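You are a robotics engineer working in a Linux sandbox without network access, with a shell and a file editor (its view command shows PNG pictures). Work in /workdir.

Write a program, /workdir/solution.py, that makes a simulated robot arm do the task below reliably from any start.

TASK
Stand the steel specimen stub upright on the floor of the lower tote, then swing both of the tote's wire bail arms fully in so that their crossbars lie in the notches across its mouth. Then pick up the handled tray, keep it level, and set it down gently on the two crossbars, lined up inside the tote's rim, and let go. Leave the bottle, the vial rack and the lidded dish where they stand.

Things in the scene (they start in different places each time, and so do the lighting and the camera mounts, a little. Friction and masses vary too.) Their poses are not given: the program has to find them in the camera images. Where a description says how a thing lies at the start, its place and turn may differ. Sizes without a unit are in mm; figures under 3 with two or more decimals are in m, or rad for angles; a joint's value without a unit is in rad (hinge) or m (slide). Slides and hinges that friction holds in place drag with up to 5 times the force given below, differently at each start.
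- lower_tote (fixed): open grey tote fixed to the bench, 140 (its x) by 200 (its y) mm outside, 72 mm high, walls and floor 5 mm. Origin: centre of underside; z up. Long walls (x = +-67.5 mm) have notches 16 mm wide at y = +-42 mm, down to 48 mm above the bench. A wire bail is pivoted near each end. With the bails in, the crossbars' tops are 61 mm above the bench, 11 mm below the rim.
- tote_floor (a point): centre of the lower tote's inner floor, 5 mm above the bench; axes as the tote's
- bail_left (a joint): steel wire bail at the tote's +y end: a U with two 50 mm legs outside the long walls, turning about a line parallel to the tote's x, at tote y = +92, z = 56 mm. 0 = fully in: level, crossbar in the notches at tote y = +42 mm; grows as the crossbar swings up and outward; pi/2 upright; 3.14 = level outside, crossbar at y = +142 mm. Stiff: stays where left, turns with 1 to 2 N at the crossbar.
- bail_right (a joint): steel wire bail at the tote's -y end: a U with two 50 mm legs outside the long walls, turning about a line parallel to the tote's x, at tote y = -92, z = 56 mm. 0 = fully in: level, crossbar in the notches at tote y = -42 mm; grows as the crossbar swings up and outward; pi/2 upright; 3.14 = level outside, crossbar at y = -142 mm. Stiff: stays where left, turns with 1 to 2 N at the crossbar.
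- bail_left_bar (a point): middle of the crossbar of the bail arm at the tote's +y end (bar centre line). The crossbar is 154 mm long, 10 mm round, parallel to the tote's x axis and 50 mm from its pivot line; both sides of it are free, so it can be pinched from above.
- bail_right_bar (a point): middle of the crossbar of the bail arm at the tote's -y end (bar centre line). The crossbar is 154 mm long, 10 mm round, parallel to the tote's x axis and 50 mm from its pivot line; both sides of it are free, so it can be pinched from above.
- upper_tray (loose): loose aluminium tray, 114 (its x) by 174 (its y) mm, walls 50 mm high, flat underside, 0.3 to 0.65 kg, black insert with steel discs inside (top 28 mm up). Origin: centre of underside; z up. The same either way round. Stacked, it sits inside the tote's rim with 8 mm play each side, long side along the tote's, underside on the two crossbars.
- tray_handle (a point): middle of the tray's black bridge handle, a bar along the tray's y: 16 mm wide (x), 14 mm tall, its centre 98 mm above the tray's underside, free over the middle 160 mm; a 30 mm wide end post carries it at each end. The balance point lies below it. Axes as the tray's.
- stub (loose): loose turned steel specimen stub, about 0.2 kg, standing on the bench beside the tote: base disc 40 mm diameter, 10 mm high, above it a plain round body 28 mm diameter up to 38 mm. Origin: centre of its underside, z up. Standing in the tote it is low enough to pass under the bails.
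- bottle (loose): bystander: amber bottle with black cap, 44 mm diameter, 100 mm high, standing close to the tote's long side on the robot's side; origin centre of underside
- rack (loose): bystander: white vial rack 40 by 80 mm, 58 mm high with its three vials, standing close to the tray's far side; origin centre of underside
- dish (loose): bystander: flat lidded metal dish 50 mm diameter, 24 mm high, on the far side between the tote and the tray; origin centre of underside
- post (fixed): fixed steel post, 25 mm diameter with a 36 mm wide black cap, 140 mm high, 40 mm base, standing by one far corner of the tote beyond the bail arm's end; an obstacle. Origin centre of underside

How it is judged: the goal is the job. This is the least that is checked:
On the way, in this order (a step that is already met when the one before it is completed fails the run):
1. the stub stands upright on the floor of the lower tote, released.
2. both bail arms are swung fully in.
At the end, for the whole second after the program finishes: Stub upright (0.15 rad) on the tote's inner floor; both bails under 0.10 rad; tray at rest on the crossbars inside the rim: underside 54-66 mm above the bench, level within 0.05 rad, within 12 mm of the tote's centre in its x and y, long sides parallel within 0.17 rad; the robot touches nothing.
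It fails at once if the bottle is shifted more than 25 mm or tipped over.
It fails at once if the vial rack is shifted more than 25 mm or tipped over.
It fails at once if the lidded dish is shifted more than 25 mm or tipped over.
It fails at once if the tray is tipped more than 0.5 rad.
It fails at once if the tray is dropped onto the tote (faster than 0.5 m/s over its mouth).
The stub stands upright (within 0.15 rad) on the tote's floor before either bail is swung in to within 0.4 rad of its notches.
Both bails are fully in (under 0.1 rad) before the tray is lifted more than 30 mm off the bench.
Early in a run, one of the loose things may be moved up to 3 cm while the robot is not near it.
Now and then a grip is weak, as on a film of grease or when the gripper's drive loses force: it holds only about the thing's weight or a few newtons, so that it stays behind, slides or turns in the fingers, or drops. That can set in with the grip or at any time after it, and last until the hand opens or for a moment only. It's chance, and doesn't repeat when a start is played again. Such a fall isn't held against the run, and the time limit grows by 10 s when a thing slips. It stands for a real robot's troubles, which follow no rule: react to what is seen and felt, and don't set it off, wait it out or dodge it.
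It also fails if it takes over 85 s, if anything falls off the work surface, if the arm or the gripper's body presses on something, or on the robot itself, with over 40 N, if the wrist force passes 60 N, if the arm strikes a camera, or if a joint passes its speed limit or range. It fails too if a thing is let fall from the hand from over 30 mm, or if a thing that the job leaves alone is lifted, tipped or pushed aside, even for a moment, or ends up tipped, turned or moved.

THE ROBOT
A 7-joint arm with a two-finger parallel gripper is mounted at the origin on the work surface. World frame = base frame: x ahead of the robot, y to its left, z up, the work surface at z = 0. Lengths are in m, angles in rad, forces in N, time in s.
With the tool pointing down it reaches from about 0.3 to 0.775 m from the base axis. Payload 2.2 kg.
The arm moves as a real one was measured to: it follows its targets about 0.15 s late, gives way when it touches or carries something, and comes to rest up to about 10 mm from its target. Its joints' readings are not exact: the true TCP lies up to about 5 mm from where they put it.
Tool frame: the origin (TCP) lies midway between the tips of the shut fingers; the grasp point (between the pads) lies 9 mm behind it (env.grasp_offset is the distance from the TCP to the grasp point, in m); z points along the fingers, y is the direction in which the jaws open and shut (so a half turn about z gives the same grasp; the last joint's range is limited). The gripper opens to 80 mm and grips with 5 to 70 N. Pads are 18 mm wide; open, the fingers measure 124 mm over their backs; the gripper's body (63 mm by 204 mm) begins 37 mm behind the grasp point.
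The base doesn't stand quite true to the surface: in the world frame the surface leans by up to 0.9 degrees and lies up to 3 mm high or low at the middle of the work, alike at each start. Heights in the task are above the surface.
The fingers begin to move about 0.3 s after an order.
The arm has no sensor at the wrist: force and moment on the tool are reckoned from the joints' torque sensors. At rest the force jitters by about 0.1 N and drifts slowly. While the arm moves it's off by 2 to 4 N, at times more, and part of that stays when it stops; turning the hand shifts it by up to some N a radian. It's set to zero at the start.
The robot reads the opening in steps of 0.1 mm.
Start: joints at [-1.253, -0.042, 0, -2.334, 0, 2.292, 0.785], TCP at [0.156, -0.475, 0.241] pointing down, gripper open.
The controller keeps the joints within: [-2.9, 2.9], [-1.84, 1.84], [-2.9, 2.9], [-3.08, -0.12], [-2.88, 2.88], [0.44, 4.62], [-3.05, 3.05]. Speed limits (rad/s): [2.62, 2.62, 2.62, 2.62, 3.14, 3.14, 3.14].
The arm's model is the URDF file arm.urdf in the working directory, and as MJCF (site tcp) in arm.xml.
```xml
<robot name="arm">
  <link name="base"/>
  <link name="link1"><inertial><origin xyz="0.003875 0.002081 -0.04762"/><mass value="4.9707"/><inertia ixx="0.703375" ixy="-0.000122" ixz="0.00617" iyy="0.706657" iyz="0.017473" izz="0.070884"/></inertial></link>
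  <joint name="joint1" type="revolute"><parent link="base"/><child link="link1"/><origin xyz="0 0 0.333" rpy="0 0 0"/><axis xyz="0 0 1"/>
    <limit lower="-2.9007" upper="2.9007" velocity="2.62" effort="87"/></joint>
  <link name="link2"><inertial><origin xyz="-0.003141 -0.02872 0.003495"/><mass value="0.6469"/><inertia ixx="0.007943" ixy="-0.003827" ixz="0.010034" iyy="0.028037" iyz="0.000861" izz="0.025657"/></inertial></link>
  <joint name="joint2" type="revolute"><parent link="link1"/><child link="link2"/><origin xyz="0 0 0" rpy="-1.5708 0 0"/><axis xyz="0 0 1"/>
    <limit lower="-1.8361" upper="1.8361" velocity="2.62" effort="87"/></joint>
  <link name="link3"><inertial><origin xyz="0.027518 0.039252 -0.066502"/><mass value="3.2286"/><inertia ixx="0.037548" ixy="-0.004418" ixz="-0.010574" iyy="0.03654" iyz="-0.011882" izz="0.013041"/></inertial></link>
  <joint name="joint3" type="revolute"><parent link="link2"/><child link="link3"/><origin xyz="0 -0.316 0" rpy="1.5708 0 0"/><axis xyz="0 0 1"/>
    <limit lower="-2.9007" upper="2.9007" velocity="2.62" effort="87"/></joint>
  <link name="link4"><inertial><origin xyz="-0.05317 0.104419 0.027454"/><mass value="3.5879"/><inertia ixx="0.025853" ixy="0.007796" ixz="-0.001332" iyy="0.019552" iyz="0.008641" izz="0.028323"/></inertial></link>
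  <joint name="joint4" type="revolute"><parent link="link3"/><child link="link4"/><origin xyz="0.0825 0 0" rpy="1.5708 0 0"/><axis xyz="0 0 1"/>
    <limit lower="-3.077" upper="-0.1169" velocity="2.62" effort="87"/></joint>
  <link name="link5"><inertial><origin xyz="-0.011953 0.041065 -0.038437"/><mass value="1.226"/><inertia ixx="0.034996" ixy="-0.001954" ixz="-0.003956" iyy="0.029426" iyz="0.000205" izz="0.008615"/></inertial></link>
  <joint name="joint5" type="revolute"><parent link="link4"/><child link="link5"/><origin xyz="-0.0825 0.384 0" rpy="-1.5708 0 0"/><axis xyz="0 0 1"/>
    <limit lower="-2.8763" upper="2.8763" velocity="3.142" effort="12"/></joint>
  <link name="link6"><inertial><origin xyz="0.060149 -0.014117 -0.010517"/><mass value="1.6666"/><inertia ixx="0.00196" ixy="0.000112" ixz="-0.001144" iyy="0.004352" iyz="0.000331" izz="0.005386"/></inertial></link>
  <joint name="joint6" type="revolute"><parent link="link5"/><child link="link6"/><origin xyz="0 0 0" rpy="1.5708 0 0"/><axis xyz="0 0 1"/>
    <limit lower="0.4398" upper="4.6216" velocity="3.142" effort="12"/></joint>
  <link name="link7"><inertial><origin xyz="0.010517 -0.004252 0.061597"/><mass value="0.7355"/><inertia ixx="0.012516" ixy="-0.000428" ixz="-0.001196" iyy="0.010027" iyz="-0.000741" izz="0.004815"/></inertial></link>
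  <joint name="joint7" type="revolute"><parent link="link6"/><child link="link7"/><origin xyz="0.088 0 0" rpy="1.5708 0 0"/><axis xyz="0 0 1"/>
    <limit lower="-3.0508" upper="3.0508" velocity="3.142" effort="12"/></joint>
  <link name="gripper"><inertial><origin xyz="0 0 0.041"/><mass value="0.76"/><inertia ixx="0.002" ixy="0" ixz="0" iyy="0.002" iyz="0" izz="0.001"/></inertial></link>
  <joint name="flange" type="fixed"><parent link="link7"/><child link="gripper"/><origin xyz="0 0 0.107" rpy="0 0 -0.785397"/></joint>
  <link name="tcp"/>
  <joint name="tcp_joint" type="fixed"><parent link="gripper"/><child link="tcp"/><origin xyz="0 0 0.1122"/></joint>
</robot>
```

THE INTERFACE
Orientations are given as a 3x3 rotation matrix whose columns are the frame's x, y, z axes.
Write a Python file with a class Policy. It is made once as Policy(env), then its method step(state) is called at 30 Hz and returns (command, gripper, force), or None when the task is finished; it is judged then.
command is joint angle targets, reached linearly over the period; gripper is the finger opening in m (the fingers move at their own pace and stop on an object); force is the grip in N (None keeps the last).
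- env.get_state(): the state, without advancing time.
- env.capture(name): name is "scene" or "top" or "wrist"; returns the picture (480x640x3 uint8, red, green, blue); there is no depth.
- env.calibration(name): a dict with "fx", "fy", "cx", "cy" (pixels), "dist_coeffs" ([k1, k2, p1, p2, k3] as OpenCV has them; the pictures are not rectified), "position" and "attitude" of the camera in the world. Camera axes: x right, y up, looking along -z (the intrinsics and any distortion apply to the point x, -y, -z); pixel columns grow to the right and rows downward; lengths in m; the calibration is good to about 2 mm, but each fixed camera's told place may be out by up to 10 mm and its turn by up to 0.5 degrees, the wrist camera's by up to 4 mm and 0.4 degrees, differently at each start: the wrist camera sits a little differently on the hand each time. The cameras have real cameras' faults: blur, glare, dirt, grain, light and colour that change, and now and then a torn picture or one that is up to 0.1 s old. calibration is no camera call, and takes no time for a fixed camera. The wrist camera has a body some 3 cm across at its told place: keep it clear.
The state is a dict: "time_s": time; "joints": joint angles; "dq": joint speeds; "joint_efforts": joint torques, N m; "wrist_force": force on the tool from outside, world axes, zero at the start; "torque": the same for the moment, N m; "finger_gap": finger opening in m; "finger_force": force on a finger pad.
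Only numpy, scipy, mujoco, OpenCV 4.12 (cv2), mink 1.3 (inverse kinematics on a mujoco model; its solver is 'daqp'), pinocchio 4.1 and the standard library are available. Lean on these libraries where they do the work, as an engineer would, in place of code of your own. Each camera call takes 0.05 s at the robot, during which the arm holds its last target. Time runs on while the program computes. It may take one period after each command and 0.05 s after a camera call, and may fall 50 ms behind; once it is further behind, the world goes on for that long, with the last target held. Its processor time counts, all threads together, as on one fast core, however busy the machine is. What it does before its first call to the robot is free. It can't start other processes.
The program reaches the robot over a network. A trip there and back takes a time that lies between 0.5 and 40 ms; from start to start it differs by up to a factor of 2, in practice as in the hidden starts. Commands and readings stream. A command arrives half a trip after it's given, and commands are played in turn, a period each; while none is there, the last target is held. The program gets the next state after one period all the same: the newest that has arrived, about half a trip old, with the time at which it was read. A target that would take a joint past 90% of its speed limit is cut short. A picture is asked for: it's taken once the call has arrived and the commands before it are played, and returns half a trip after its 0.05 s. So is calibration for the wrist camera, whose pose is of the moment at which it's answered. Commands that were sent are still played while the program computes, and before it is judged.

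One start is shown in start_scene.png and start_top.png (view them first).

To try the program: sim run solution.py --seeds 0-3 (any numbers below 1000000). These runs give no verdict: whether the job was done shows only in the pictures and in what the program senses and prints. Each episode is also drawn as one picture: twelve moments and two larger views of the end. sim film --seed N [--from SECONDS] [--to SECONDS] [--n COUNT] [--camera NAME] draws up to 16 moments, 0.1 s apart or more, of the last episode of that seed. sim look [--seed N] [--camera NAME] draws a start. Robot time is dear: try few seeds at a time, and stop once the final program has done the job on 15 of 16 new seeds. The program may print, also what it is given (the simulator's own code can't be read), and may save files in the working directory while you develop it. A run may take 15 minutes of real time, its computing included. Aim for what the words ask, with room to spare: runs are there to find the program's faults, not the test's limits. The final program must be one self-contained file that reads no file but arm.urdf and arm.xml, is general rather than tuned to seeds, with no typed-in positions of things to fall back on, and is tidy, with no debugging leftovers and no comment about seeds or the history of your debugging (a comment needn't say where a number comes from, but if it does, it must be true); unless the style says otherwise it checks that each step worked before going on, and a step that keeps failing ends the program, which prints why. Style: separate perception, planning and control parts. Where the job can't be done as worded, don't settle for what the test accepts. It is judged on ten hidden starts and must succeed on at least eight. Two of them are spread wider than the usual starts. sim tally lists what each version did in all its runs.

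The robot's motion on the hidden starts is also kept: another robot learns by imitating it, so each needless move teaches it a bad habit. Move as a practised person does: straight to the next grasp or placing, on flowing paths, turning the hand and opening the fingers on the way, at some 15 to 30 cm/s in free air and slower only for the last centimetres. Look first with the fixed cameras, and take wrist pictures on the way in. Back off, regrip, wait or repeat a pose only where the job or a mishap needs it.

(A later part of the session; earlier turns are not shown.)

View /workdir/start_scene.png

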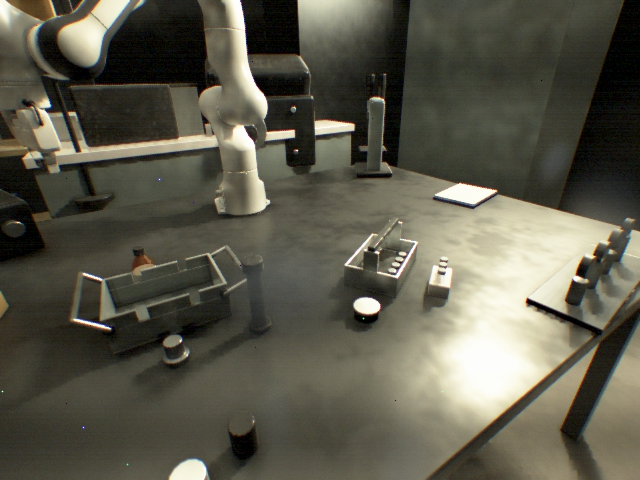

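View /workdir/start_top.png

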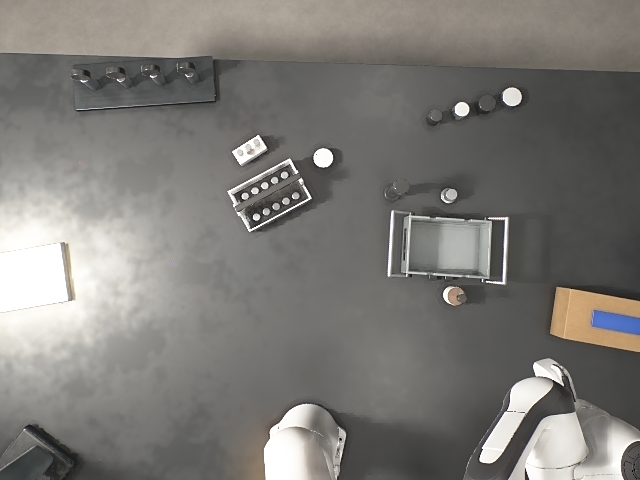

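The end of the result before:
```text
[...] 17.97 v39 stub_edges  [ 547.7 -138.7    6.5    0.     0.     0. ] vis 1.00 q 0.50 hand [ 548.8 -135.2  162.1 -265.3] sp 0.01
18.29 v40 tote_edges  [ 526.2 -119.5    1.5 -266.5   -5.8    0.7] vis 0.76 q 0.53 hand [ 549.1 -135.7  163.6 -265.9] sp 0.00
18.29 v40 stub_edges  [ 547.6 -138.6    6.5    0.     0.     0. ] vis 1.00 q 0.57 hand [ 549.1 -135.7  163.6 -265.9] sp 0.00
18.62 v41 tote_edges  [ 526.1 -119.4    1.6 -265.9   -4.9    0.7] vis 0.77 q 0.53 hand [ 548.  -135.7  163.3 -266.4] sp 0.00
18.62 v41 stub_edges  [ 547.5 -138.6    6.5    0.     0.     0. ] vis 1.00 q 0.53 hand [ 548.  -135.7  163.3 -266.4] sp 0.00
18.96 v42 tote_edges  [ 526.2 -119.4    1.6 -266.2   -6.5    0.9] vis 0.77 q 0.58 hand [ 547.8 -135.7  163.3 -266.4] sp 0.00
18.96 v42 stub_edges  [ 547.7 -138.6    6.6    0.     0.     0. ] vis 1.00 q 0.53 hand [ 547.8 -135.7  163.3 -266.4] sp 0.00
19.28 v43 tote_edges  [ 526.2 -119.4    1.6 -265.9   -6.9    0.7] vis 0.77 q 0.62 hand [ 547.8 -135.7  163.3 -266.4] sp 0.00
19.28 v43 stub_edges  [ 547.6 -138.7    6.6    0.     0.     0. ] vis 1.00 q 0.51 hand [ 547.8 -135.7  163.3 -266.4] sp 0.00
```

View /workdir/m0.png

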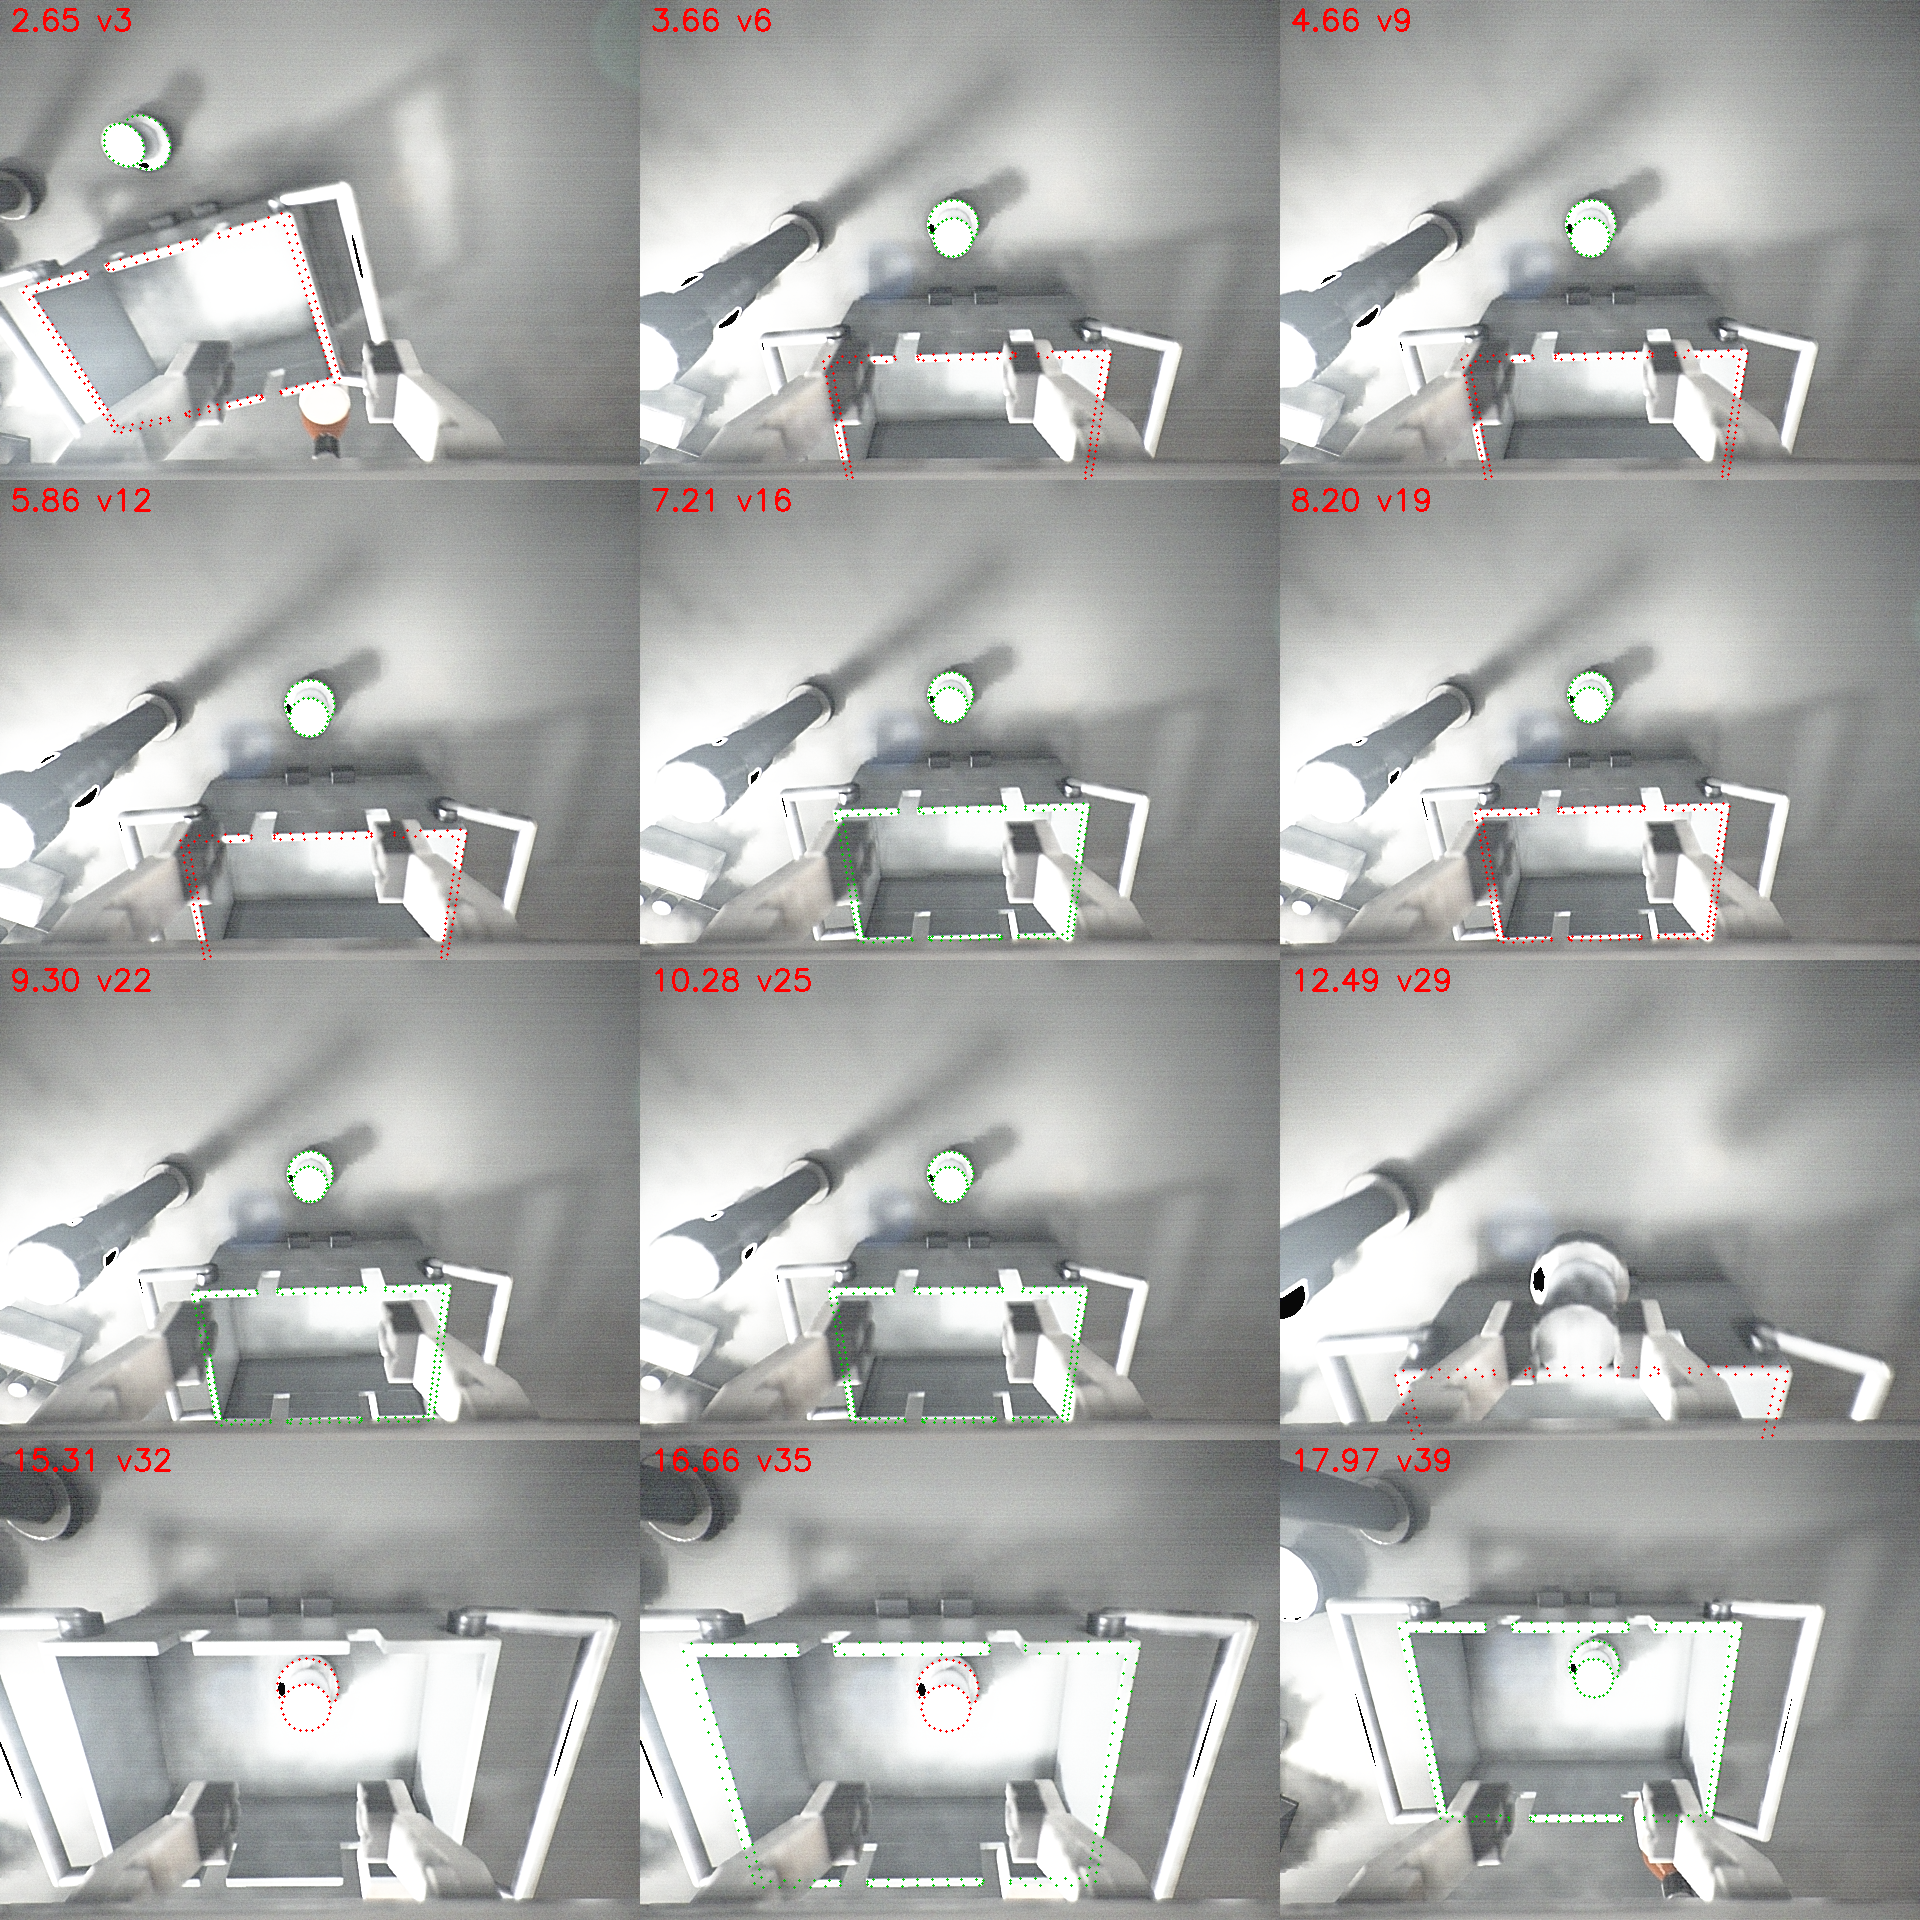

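```bash
cd /workdir; python dev/an.py last steps 0.5 5 3;  python dev/an.py last steps 10 15.5 2
```

```text
0.72 stand_stub/travel        [-254.5 -451.3  240.6] err [-0. -0. -0.  0. -0. -0.] F [-0.1 -0.1  0. ] gap 80.5 0.0 cpu 1 bails 2.95 2.67
0.82 stand_stub/travel        [-254.3 -451.1  240.6] err [-0.4 -0.3  0.1 -0.7  0.   0. ] F [-0.8 -0.5  0.3] gap 80.5 0.0 cpu 0 bails 2.95 2.67
0.92 stand_stub/travel        [-250.7 -447.1  239.8] err [-0.9 -0.7  0.1 -0.8  1.7 -0. ] F [-2.  -1.6  0.1] gap 80.5 0.0 cpu 0 bails 2.95 2.67
1.02 stand_stub/travel        [-240.8 -435.7  237.7] err [-0.3 -0.4 -0.  -0.7  3.  -0. ] F [-2.3 -1.1 -0.2] gap 75.1 0.0 cpu 0 bails 2.95 2.67
1.12 stand_stub/travel        [-224.8 -417.1  234.5] err [ 1.1  0.6 -0.1  0.7  3.  -0.1] F [-2.7 -0.5 -1.2] gap 65.6 0.0 cpu 0 bails 2.95 2.67
1.22 stand_stub/travel        [-206.  -395.1  230.6] err [ 2.5  1.7 -0.2  2.8  2.4 -0.1] F [-0.5  0.1 -0.7] gap 55.7 0.0 cpu 0 bails 2.95 2.67
1.32 stand_stub/travel        [-188.  -373.8  226.9] err [ 2.4  2.1 -0.1  3.5  1.7 -0.1] F [-3.   0.4 -0.5] gap 49.0 0.0 cpu 0 bails 2.95 2.67
1.42 stand_stub/travel        [-170.9 -353.4  223.8] err [ 1.3  1.8  0.6  3.1  0.7 -0.1] F [-3.1  1.2 -1. ] gap 48.1 0.0 cpu 1 bails 2.95 2.67
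1.52 stand_stub/travel        [-153.4 -333.   219.8] err [ 0.6  1.4  0.5  2.7  0.2 -0.1] F [-2.9 -0.1  0.4] gap 48.0 0.0 cpu 1 bails 2.95 2.67
1.62 stand_stub/travel        [-135.6 -312.1  215.2] err [ 0.2  1.4 -0.3  2.6  0.4 -0.1] F [-2.6 -0.3 -0.6] gap 48.0 0.0 cpu 1 bails 2.95 2.67
1.72 stand_stub/travel        [-117.1 -291.5  211.4] err [ 0.5  1.  -0.3  2.5  0.4 -0.1] F [-3.5  0.  -1.1] gap 48.0 0.0 cpu 1 bails 2.95 2.67
1.82 stand_stub/travel        [ -98.6 -270.8  207.6] err [ 0.7  0.6 -0.2  2.4  0.6 -0.2] F [-2.8 -0.7 -0.7] gap 48.0 0.0 cpu 1 bails 2.95 2.67
1.92 stand_stub/travel        [ -80.4 -250.   203.8] err [ 0.7  0.4 -0.1  2.2  0.8 -0.2] F [-3.2 -0.1 -1. ] gap 48.0 0.0 cpu 1 bails 2.95 2.67
2.02 stand_stub/travel        [ -62.2 -229.2  200. ] err [ 0.6  0.2 -0.1  2.1  0.9 -0.2] F [-5.2  0.5 -1. ] gap 48.0 0.0 cpu 1 bails 2.95 2.67
2.12 stand_stub/travel        [ -44.1 -208.3  196.2] err [ 0.6  0.1 -0.   2.   0.9 -0.2] F [-5.5 -0.4 -1.5] gap 48.0 0.0 cpu 0 bails 2.95 2.67
2.22 stand_stub/travel        [ -25.8 -187.5  192.5] err [ 0.7 -0.   0.   2.  -0.2 -0. ] F [-6.5 -0.3 -1.1] gap 48.0 0.0 cpu 1 bails 2.95 2.67
2.32 stand_stub/travel        [  -7.4 -166.7  188.6] err [ 0.9 -0.3 -0.   1.9 -2.1  0.2] F [-5.2 -0.5 -0.3] gap 48.0 0.0 cpu 1 bails 2.95 2.67
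2.42 stand_stub/travel        [  10.8 -145.7  184.7] err [ 1.  -0.3 -0.1  1.5 -2.6  0.3] F [-5.7 -0.8 -0.8] gap 48.0 0.0 cpu 0 bails 2.95 2.67
2.52 stand_stub/travel        [  29.  -124.7  180.9] err [ 1.  -0.3 -0.  -0.5 -2.7  0.3] F [-5.1 -1.6 -0.8] gap 48.0 0.0 cpu 1 bails 2.95 2.67
2.75 stand_stub/travel        [ 71.5 -75.1 171.9] err [ 3.   1.4 -0.3  1.8 -2.5  0.3] F [-4.2 -0.  -0.1] gap 48.0 0.0 cpu 2 bails 2.95 2.67
2.85 stand_stub/travel        [ 82.3 -63.1 167.4] err [ -5.1  -4.2  -1.3 -11.7   1.8  -0.4] F [-9.8 -3.7 -1.3] gap 48.0 0.0 cpu 1 bails 2.95 2.67
3.06 stand_stub/travel        [120.3 -14.4 162.9] err [ 3.7  0.9  1.6  4.1 -4.6  0.3] F [-1.9  0.3 -0.8] gap 48.0 0.0 cpu 1 bails 2.95 2.67
3.16 stand_stub/travel        [128.8   2.  157.7] err [ 2.3  2.2 -0.9  0.5 -0.1 -0.2] F [-5.1 -0.8 -1.8] gap 48.0 0.0 cpu 1 bails 2.95 2.67
3.26 stand_stub/travel        [133.6   6.4 155.9] err [ 1.3 -0.2 -1.4  0.3  0.1 -0.2] F [-5.8 -1.4 -0.2] gap 48.0 0.0 cpu 63 bails 2.95 2.67
3.47 stand_stub/travel        [135.    6.2 156.4] err [ 0.7 -1.9 -0.6 -0.9 -0.4 -0.4] F [-7.3 -1.6 -0.1] gap 48.0 0.0 cpu 1 bails 2.95 2.67
3.57 stand_stub/travel        [134.9   6.2 156.2] err [ 0.6 -1.4 -0.8 -0.8  0.  -0.4] F [-7.1 -1.6 -0. ] gap 48.0 0.0 cpu 1 bails 2.95 2.67
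3.77 stand_stub/travel        [134.9   2.8 156.5] err [-0.2 -1.1 -0.5 -1.5  0.  -0.4] F [-6.3 -1.  -0.7] gap 48.0 0.0 cpu 1 bails 2.95 2.67
3.88 stand_stub/travel        [135.    1.8 156.6] err [-0.3 -1.6 -0.4 -1.8 -0.2 -0.4] F [-6.2 -1.  -0.8] gap 48.0 0.0 cpu 2 bails 2.95 2.67
4.09 stand_stub/travel        [135.    2.6 157.3] err [-0.2 -0.8  0.3 -0.9 -0.3  0.2] F [-6.5 -0.7 -0.7] gap 48.0 0.0 cpu 2 bails 2.95 2.67
4.19 stand_stub/travel        [134.9   2.7 157.3] err [-0.2 -0.6  0.3 -0.7 -0.2  0.3] F [-6.5 -0.9 -0.8] gap 48.0 0.0 cpu 1 bails 2.95 2.67
4.40 stand_stub/travel        [134.9   3.3 157.3] err [-0.1 -0.1  0.3  0.2 -0.1  0.4] F [-6.6 -1.3 -1.1] gap 48.0 0.0 cpu 1 bails 2.95 2.67
4.50 stand_stub/travel        [134.8   3.9 157.3] err [ 0.1  0.4  0.3  1.  -0.1  0.4] F [-6.2 -1.6 -0.9] gap 48.0 0.0 cpu 0 bails 2.95 2.67
4.60 stand_stub/travel        [134.8   4.3 157.3] err [ 0.2  0.9  0.3  1.7 -0.1  0.4] F [-6.4 -1.6 -0.8] gap 48.0 0.0 cpu 62 bails 2.95 2.67
4.81 stand_stub/travel        [134.8   4.4 157.3] err [ 0.2  1.   0.3  1.8 -0.1  0.4] F [-6.7 -1.9 -0.8] gap 48.0 0.0 cpu 1 bails 2.95 2.67
4.91 stand_stub/travel        [134.8   4.4 157.3] err [ 0.2  0.9  0.3  1.8 -0.1  0.4] F [-6.5 -1.8 -0.9] gap 48.0 0.0 cpu 1 bails 2.95 2.67
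10.06 stand_stub/travel        [137.7   7.5 206.1] err [-0.4 -0.1  1.6  3.   2.9 -0.3] F [-6.5 -1.5  0.7] gap 48.0 0.0 cpu 1 bails 2.93 2.65
10.12 stand_stub/travel        [137.9   7.5 201. ] err [-0.2 -0.1  3.2  2.9  2.4 -0.3] F [-5.4 -0.3  3.8] gap 48.0 0.0 cpu 1 bails 2.93 2.65
10.19 stand_stub/travel        [137.7   7.5 190.9] err [-0.3 -0.1  2.6  2.7  1.4 -0.3] F [-5.7 -1.6  1.9] gap 48.0 0.0 cpu 1 bails 2.93 2.65
10.32 stand_stub/travel        [137.1   7.4 165.4] err [-0.9  0.  -2.9  2.3  2.  -0.3] F [-5.7 -2.1  1.2] gap 48.0 0.0 cpu 1 bails 2.93 2.65
10.38 stand_stub/travel        [137.2   7.4 152.8] err [-0.8 -0.  -4.9  2.3  2.  -0.3] F [-6.8 -1.2 -0.1] gap 48.0 0.0 cpu 1 bails 2.93 2.65
10.45 stand_stub/travel        [137.6   7.4 142.5] err [-0.4 -0.1 -4.5  2.3  0.9 -0.3] F [-6.1 -0.2 -0. ] gap 48.0 0.0 cpu 0 bails 2.93 2.65
10.52 stand_stub/travel        [137.9   7.4 133.1] err [-0.  -0.2 -3.2  2.3 -0.  -0.3] F [-6.4 -0.3  0.1] gap 48.0 0.0 cpu 0 bails 2.93 2.65
10.65 stand_stub/travel        [137.8   7.4 113.6] err [-0.1 -0.2 -1.4  2.3 -0.4 -0.2] F [-5.4 -1.8  1.5] gap 48.0 0.0 cpu 1 bails 2.93 2.65
10.72 stand_stub/travel        [137.5   7.4 103.2] err [-0.4 -0.1 -1.2  2.3  0.  -0.3] F [-6.  -1.6  2.3] gap 48.0 0.0 cpu 0 bails 2.93 2.65
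10.78 stand_stub/travel        [137.3   7.3  93.3] err [-0.5 -0.1 -0.4  2.3 -0.3 -0.3] F [-6.4 -1.   1.9] gap 48.0 0.0 cpu 0 bails 2.93 2.65
10.85 stand_stub/travel        [137.    7.3  82.9] err [-0.8 -0.1 -0.1  2.3 -0.1 -0.3] F [-6.5 -0.6  1.9] gap 48.0 0.0 cpu 1 bails 2.93 2.65
10.97 stand_stub/travel        [136.8   7.3  62.4] err [-1.  -0.  -0.7  2.3  0.2 -0.3] F [-5.3 -1.2  0.3] gap 48.0 0.0 cpu 0 bails 2.93 2.65
11.04 stand_stub/travel        [136.8   7.2  51.1] err [-1.  -0.1 -1.5  2.1  0.4 -0.3] F [-6.2 -1.6 -0.2] gap 48.0 0.0 cpu 0 bails 2.93 2.65
11.11 stand_stub/travel        [137.1   7.2  41.4] err [-0.7 -0.1 -1.6  1.2 -0.  -0.3] F [-7.  -2.1 -1. ] gap 48.0 0.0 cpu 0 bails 2.93 2.65
11.18 stand_stub/close_on      [137.3   7.2  33.6] err [-0.4 -0.2 -1.6  0.5 -0.2 -0.3] F [-7.  -1.9 -1.1] gap 48.0 0.0 cpu 0 bails 2.93 2.65
11.24 stand_stub/close_on      [137.6   7.3  28.4] err [-0.2 -0.2 -1.4  0.  -0.2 -0.3] F [-7.2 -1.9 -1.5] gap 48.0 0.0 cpu 0 bails 2.93 2.65
11.31 stand_stub/close_on      [137.7   7.3  25.9] err [ 0.  -0.3 -0.8 -0.3 -0.1 -0.3] F [-7.6 -1.7 -1.2] gap 48.0 0.0 cpu 0 bails 2.93 2.65
11.38 stand_stub/close_on      [137.9   7.3  25.6] err [ 0.2 -0.3  0.1 -0.5 -0.2 -0.3] F [-8.1 -1.8 -0.7] gap 48.0 0.0 cpu 1 bails 2.93 2.65
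11.44 stand_stub/close_on      [138.5   7.3  26.1] err [ 0.8 -0.5  0.8 -0.7 -1.5 -0.3] F [-7.6 -1.6 -1. ] gap 48.0 0.0 cpu 0 bails 2.93 2.65
11.51 stand_stub/close_on      [138.7   7.3  26.3] err [ 1.  -0.5  1.  -0.7 -2.  -0.2] F [-7.7 -1.5 -1.4] gap 45.2 0.0 cpu 0 bails 2.93 2.65
11.57 stand_stub/close_on      [138.7   7.3  26.3] err [ 1.  -0.5  1.  -0.7 -2.  -0.2] F [-7.6 -1.5 -1.3] gap 39.6 0.0 cpu 0 bails 2.93 2.65
11.64 stand_stub/close_on      [138.7   7.3  26.2] err [ 1.  -0.5  1.  -0.7 -2.  -0.2] F [-7.7 -1.5 -1.3] gap 33.1 0.0 cpu 0 bails 2.93 2.65
11.71 stand_stub/close_on      [138.7   7.3  26.3] err [ 1.  -0.5  1.  -0.7 -2.  -0.2] F [-7.1 -1.8 -2.5] gap 26.6 30.9 cpu 0 bails 2.93 2.65
11.78 stand_stub/set_down      [138.7   7.3  26.2] err [ 0.9 -0.5  0.9 -0.7 -1.9 -0.2] F [-7.  -1.5 -0.7] gap 26.3 40.0 cpu 31 bails 2.93 2.65
11.84 stand_stub/set_down      [138.7   7.3  26.2] err [ 0.9 -0.5  0.9 -0.7 -1.8 -0.2] F [-6.8 -1.7 -0.6] gap 26.3 40.0 cpu 1 bails 2.93 2.65
11.91 stand_stub/set_down      [138.7   7.3  26.2] err [ 0.9 -0.5  0.9 -0.7 -1.9 -0.2] F [-7.2 -1.6 -0.4] gap 26.3 40.0 cpu 4 bails 2.93 2.65
11.97 stand_stub/set_down      [138.7   7.3  26.3] err [ 1.  -0.5  0.3 -0.7 -2.1 -0.2] F [-7.3 -1.7 -3.2] gap 26.3 40.0 cpu 3 bails 2.93 2.65
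12.04 stand_stub/set_down      [138.5   7.3  27.2] err [ 0.7 -0.4 -1.5 -0.7 -1.9 -0.2] F [-7.1 -1.7 -5.1] gap 26.3 40.0 cpu 3 bails 2.93 2.65
12.11 stand_stub/set_down      [138.    7.3  31.1] err [ 0.3 -0.3 -3.4 -0.7 -0.7 -0.3] F [-6.5 -1.2 -5.3] gap 26.3 40.0 cpu 13 bails 2.93 2.65
12.23 stand_stub/set_down      [138.5   7.4  51.2] err [ 1.2 -0.5 -3.6 -0.7 -0.7 -0.3] F [-6.  -1.1 -3.8] gap 26.3 40.0 cpu 1 bails 2.93 2.65
12.30 stand_stub/set_down      [138.2   7.3  66.2] err [ 2.1 -0.6 -2.  -0.8 -1.2 -0.2] F [-5.5 -0.6 -4.8] gap 26.3 40.0 cpu 1 bails 2.93 2.65
12.37 stand_stub/set_down      [134.6   7.   82.5] err [ 3.1 -0.5 -0.4 -1.1 -1.1 -0.2] F [-4.6 -1.  -2. ] gap 26.3 40.0 cpu 1 bails 2.93 2.65
12.43 stand_stub/set_down      [126.6   5.9  98.1] err [ 3.5 -0.4  1.4 -1.9 -0.8 -0.2] F [-2.9 -1.1 -3.3] gap 26.3 40.0 cpu 26 bails 2.93 2.65
12.56 stand_stub/set_down      [ 98.3   1.5 119.7] err [ 1.3 -0.1  4.3 -2.4  3.8 -0.4] F [-5.4 -0.8 -2.1] gap 26.3 40.0 cpu 1 bails 2.93 2.65
12.62 stand_stub/set_down      [ 80.4  -1.3 126. ] err [-0.1 -0.   4.4 -2.6  5.  -0.4] F [-4.7 -1.2 -1.4] gap 26.3 40.0 cpu 1 bails 2.93 2.65
12.69 stand_stub/set_down      [ 61.9  -4.2 127.2] err [-1.9  0.2  3.5 -2.6  5.4 -0.3] F [-5.6 -0.9 -1. ] gap 26.3 40.0 cpu 1 bails 2.93 2.65
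12.76 stand_stub/set_down      [ 45.1  -6.7 124.3] err [-3.8  0.5  1.8 -2.5  5.9 -0.3] F [-5.9 -0.1 -0.6] gap 26.3 40.0 cpu 16 bails 2.93 2.65
12.89 stand_stub/set_down      [ 23.4  -9.7 111.2] err [-7.4  1.3 -0.6 -2.1  5.2 -0.3] F [-6.7 -1.8 -1.9] gap 26.3 40.0 cpu 1 bails 2.93 2.65
12.96 stand_stub/set_down      [ 19.  -10.1 104.2] err [-7.1  1.5  0.4 -1.8  3.6 -0.2] F [-7.4 -2.3  0.3] gap 26.3 40.0 cpu 1 bails 2.93 2.65
13.03 stand_stub/set_down      [ 19.5 -10.   95. ] err [-5.6  1.4  1.3 -1.6  1.  -0.1] F [-6.1 -2.1 -0. ] gap 26.3 40.0 cpu 1 bails 2.93 2.65
13.09 stand_stub/set_down      [20.7 -9.9 83.7] err [-4.2  1.2  0.6 -1.4  0.4  0. ] F [-5.8 -0.8 -0.8] gap 26.3 40.0 cpu 0 bails 2.93 2.65
13.16 stand_stub/set_down      [22.  -9.9 72.1] err [-2.9  0.9 -0.4 -1.4  1.4 -0. ] F [-5.7 -0.9 -1.4] gap 26.3 40.0 cpu 1 bails 2.93 2.65
13.22 stand_stub/set_down      [23.  -9.9 60.9] err [-1.9  0.6 -1.5 -1.5  2.4 -0. ] F [-5.9 -2.1 -1.9] gap 26.3 40.0 cpu 0 bails 2.93 2.65
13.29 stand_stub/set_down      [23.6 -9.9 51.2] err [-1.4  0.5 -2.7 -1.4  3.3 -0.1] F [-6.5 -2.9 -2.7] gap 26.3 40.0 cpu 1 bails 2.93 2.65
13.36 stand_stub/set_down      [24.  -9.9 44.1] err [-1.   0.4 -3.3 -1.4  3.8 -0.1] F [-7.5 -1.9 -2. ] gap 26.3 40.0 cpu 0 bails 2.93 2.65
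13.43 stand_stub/set_down      [24.3 -9.9 40.2] err [-0.6  0.3 -3.1 -1.3  3.8 -0.1] F [-8.  -0.9 -2.2] gap 26.3 40.0 cpu 1 bails 2.93 2.65
13.49 stand_stub/set_down      [24.7 -9.8 39.1] err [-0.3  0.2 -2.  -1.2  3.4 -0.1] F [-8.5 -0.8 -1.5] gap 26.3 40.0 cpu 1 bails 2.93 2.65
13.56 stand_stub/set_down      [25.  -9.8 39.1] err [ 0.   0.1 -0.1 -1.   2.7 -0.1] F [-8.3 -0.8 -1.1] gap 26.3 40.0 cpu 0 bails 2.93 2.65
13.62 stand_stub/set_down      [25.1 -9.8 38.7] err [ 0.1  0.1  1.5 -0.8  2.  -0. ] F [-8.  -1.2 -1. ] gap 26.3 40.0 cpu 0 bails 2.93 2.65
13.69 stand_stub/set_down      [25.  -9.8 37.5] err [-0.   0.2  2.3 -0.6  1.8 -0. ] F [-7.6 -1.1 -0.9] gap 26.3 40.0 cpu 0 bails 2.93 2.65
13.76 stand_stub/set_down      [24.7 -9.9 35.5] err [-0.3  0.2  2.3 -0.4  1.7 -0. ] F [-6.7 -1.2 -1.6] gap 26.3 40.0 cpu 1 bails 2.93 2.65
13.82 stand_stub/set_down      [24.4 -9.9 33.1] err [-0.5  0.3  1.9 -0.2  1.6 -0. ] F [-6.7 -1.1 -1.4] gap 26.3 40.0 cpu 1 bails 2.93 2.65
13.89 stand_stub/set_down      [24.3 -9.9 30.4] err [-0.7  0.3  1.2 -0.1  1.4 -0. ] F [-6.8 -0.  -0.6] gap 26.3 40.0 cpu 1 bails 2.93 2.65
13.96 stand_stub/set_down      [25.1 -9.9 30. ] err [ 0.1  0.1  2.7  0.  -1.1  0. ] F [-9.3 -0.2  4.3] gap 26.3 40.0 cpu 1 bails 2.93 2.65
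14.03 stand_stub/let_go        [25.4 -9.8 29.9] err [ 0.5  0.   4.7  0.1 -2.   0.1] F [-9.6  0.2  6.2] gap 26.3 40.0 cpu 1 bails 2.93 2.65
14.09 stand_stub/let_go        [25.5 -9.8 29.8] err [ 0.5  0.   6.6  0.2 -2.4  0.1] F [-10.6   0.4   9.7] gap 26.3 40.0 cpu 1 bails 2.93 2.65
14.16 stand_stub/let_go        [25.6 -9.8 29.9] err [ 0.7 -0.   7.   0.2 -2.6  0.1] F [-9.2  0.2  5.6] gap 26.3 40.0 cpu 0 bails 2.93 2.65
14.22 stand_stub/let_go        [25.6 -9.9 29.9] err [ 0.6 -0.   6.9  0.2 -2.5  0.1] F [-10.1   0.4   8.7] gap 26.3 40.0 cpu 0 bails 2.93 2.65
14.29 stand_stub/let_go        [25.6 -9.8 29.9] err [ 0.6 -0.   6.9  0.2 -2.5  0.1] F [-10.2   0.4   8.7] gap 26.3 40.0 cpu 1 bails 2.93 2.65
14.36 stand_stub/rise_and_look [25.4 -9.8 29.4] err [ 0.4  0.1  6.4  0.2 -1.8  0.1] F [-7.5 -0.3  1.5] gap 29.2 0.0 cpu 0 bails 2.93 2.65
14.43 stand_stub/rise_and_look [24.5 -9.9 26.8] err [-0.5  0.3  3.9  0.2  0.4  0. ] F [-7.  -1.2  1.1] gap 34.9 0.0 cpu 0 bails 2.93 2.65
14.49 stand_stub/rise_and_look [24.4 -9.9 24.8] err [-0.5  0.3  1.8 -0.  -0.6 -0.1] F [-6.  -1.7  1.9] gap 41.0 0.0 cpu 1 bails 2.93 2.65
14.56 stand_stub/rise_and_look [24.9 -9.9 24.9] err [-0.   0.1  1.3  0.  -1.6 -0. ] F [-7.1 -1.5  0.7] gap 43.2 0.0 cpu 0 bails 2.93 2.65
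14.62 stand_stub/rise_and_look [25.1 -9.9 25.2] err [ 0.1  0.  -0.8  0.1 -2.  -0. ] F [-7.2 -1.5 -0.5] gap 43.8 0.0 cpu 1 bails 2.93 2.65
14.69 stand_stub/rise_and_look [25.6 -9.9 27.8] err [ 0.6 -0.1 -3.4  0.1 -2.5 -0. ] F [-6.8 -0.9 -2.7] gap 44.0 0.0 cpu 1 bails 2.93 2.65
14.76 stand_stub/rise_and_look [26.3 -9.9 34.3] err [ 1.3 -0.2 -5.1  0.1 -3.  -0. ] F [-6.5 -1.4 -4. ] gap 44.0 0.0 cpu 1 bails 2.93 2.65
14.82 stand_stub/rise_and_look [27.1 -9.9 45.1] err [ 2.1 -0.4 -5.3  0.1 -3.6 -0. ] F [-6.  -1.5 -2.7] gap 44.0 0.0 cpu 1 bails 2.93 2.65
14.89 stand_stub/rise_and_look [27.8 -9.8 59.1] err [ 2.7 -0.6 -4.1  0.1 -3.8 -0. ] F [-5.1 -1.8 -2. ] gap 44.0 0.0 cpu 1 bails 2.93 2.65
15.02 stand_stub/rise_and_look [28.  -9.8 87.3] err [ 2.8 -0.6  0.2  0.1 -3.2 -0. ] F [-5.9 -1.  -1.5] gap 44.0 0.0 cpu 0 bails 2.93 2.65
15.08 stand_stub/rise_and_look [ 27.4  -9.8 100.2] err [ 2.2 -0.5  2.4  0.1 -2.7 -0.1] F [-6.4 -1.6  0.3] gap 44.0 0.0 cpu 0 bails 2.93 2.65
15.15 stand_stub/rise_and_look [ 26.3  -9.8 108.4] err [ 1.1 -0.2  2.7  0.1 -1.7 -0.1] F [-7.6 -1.8  0.2] gap 44.0 0.0 cpu 1 bails 2.93 2.65
15.22 stand_stub/rise_and_look [ 25.5  -9.8 111.9] err [ 0.3 -0.   1.4  0.1 -0.7 -0.1] F [-6.7 -2.1  0.3] gap 44.0 0.0 cpu 0 bails 2.93 2.65
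15.34 stand_stub/rise_and_look [ 24.   -9.8 111.3] err [-1.2  0.4 -1.7  0.1  2.2 -0.2] F [-6.  -2.2 -0.8] gap 44.0 0.0 cpu 1 bails 2.93 2.65
15.41 stand_stub/rise_and_look [ 23.3  -9.9 110.7] err [-1.8  0.5 -2.2  0.1  3.7 -0.2] F [-6.4 -2.4 -0.6] gap 44.0 0.0 cpu 0 bails 2.93 2.65
15.47 stand_stub/rise_and_look [ 23.2  -9.9 110.7] err [-1.9  0.5 -2.2  0.1  3.7 -0.2] F [-6.1 -2.4 -0.2] gap 44.0 0.0 cpu 1 bails 2.93 2.65
```

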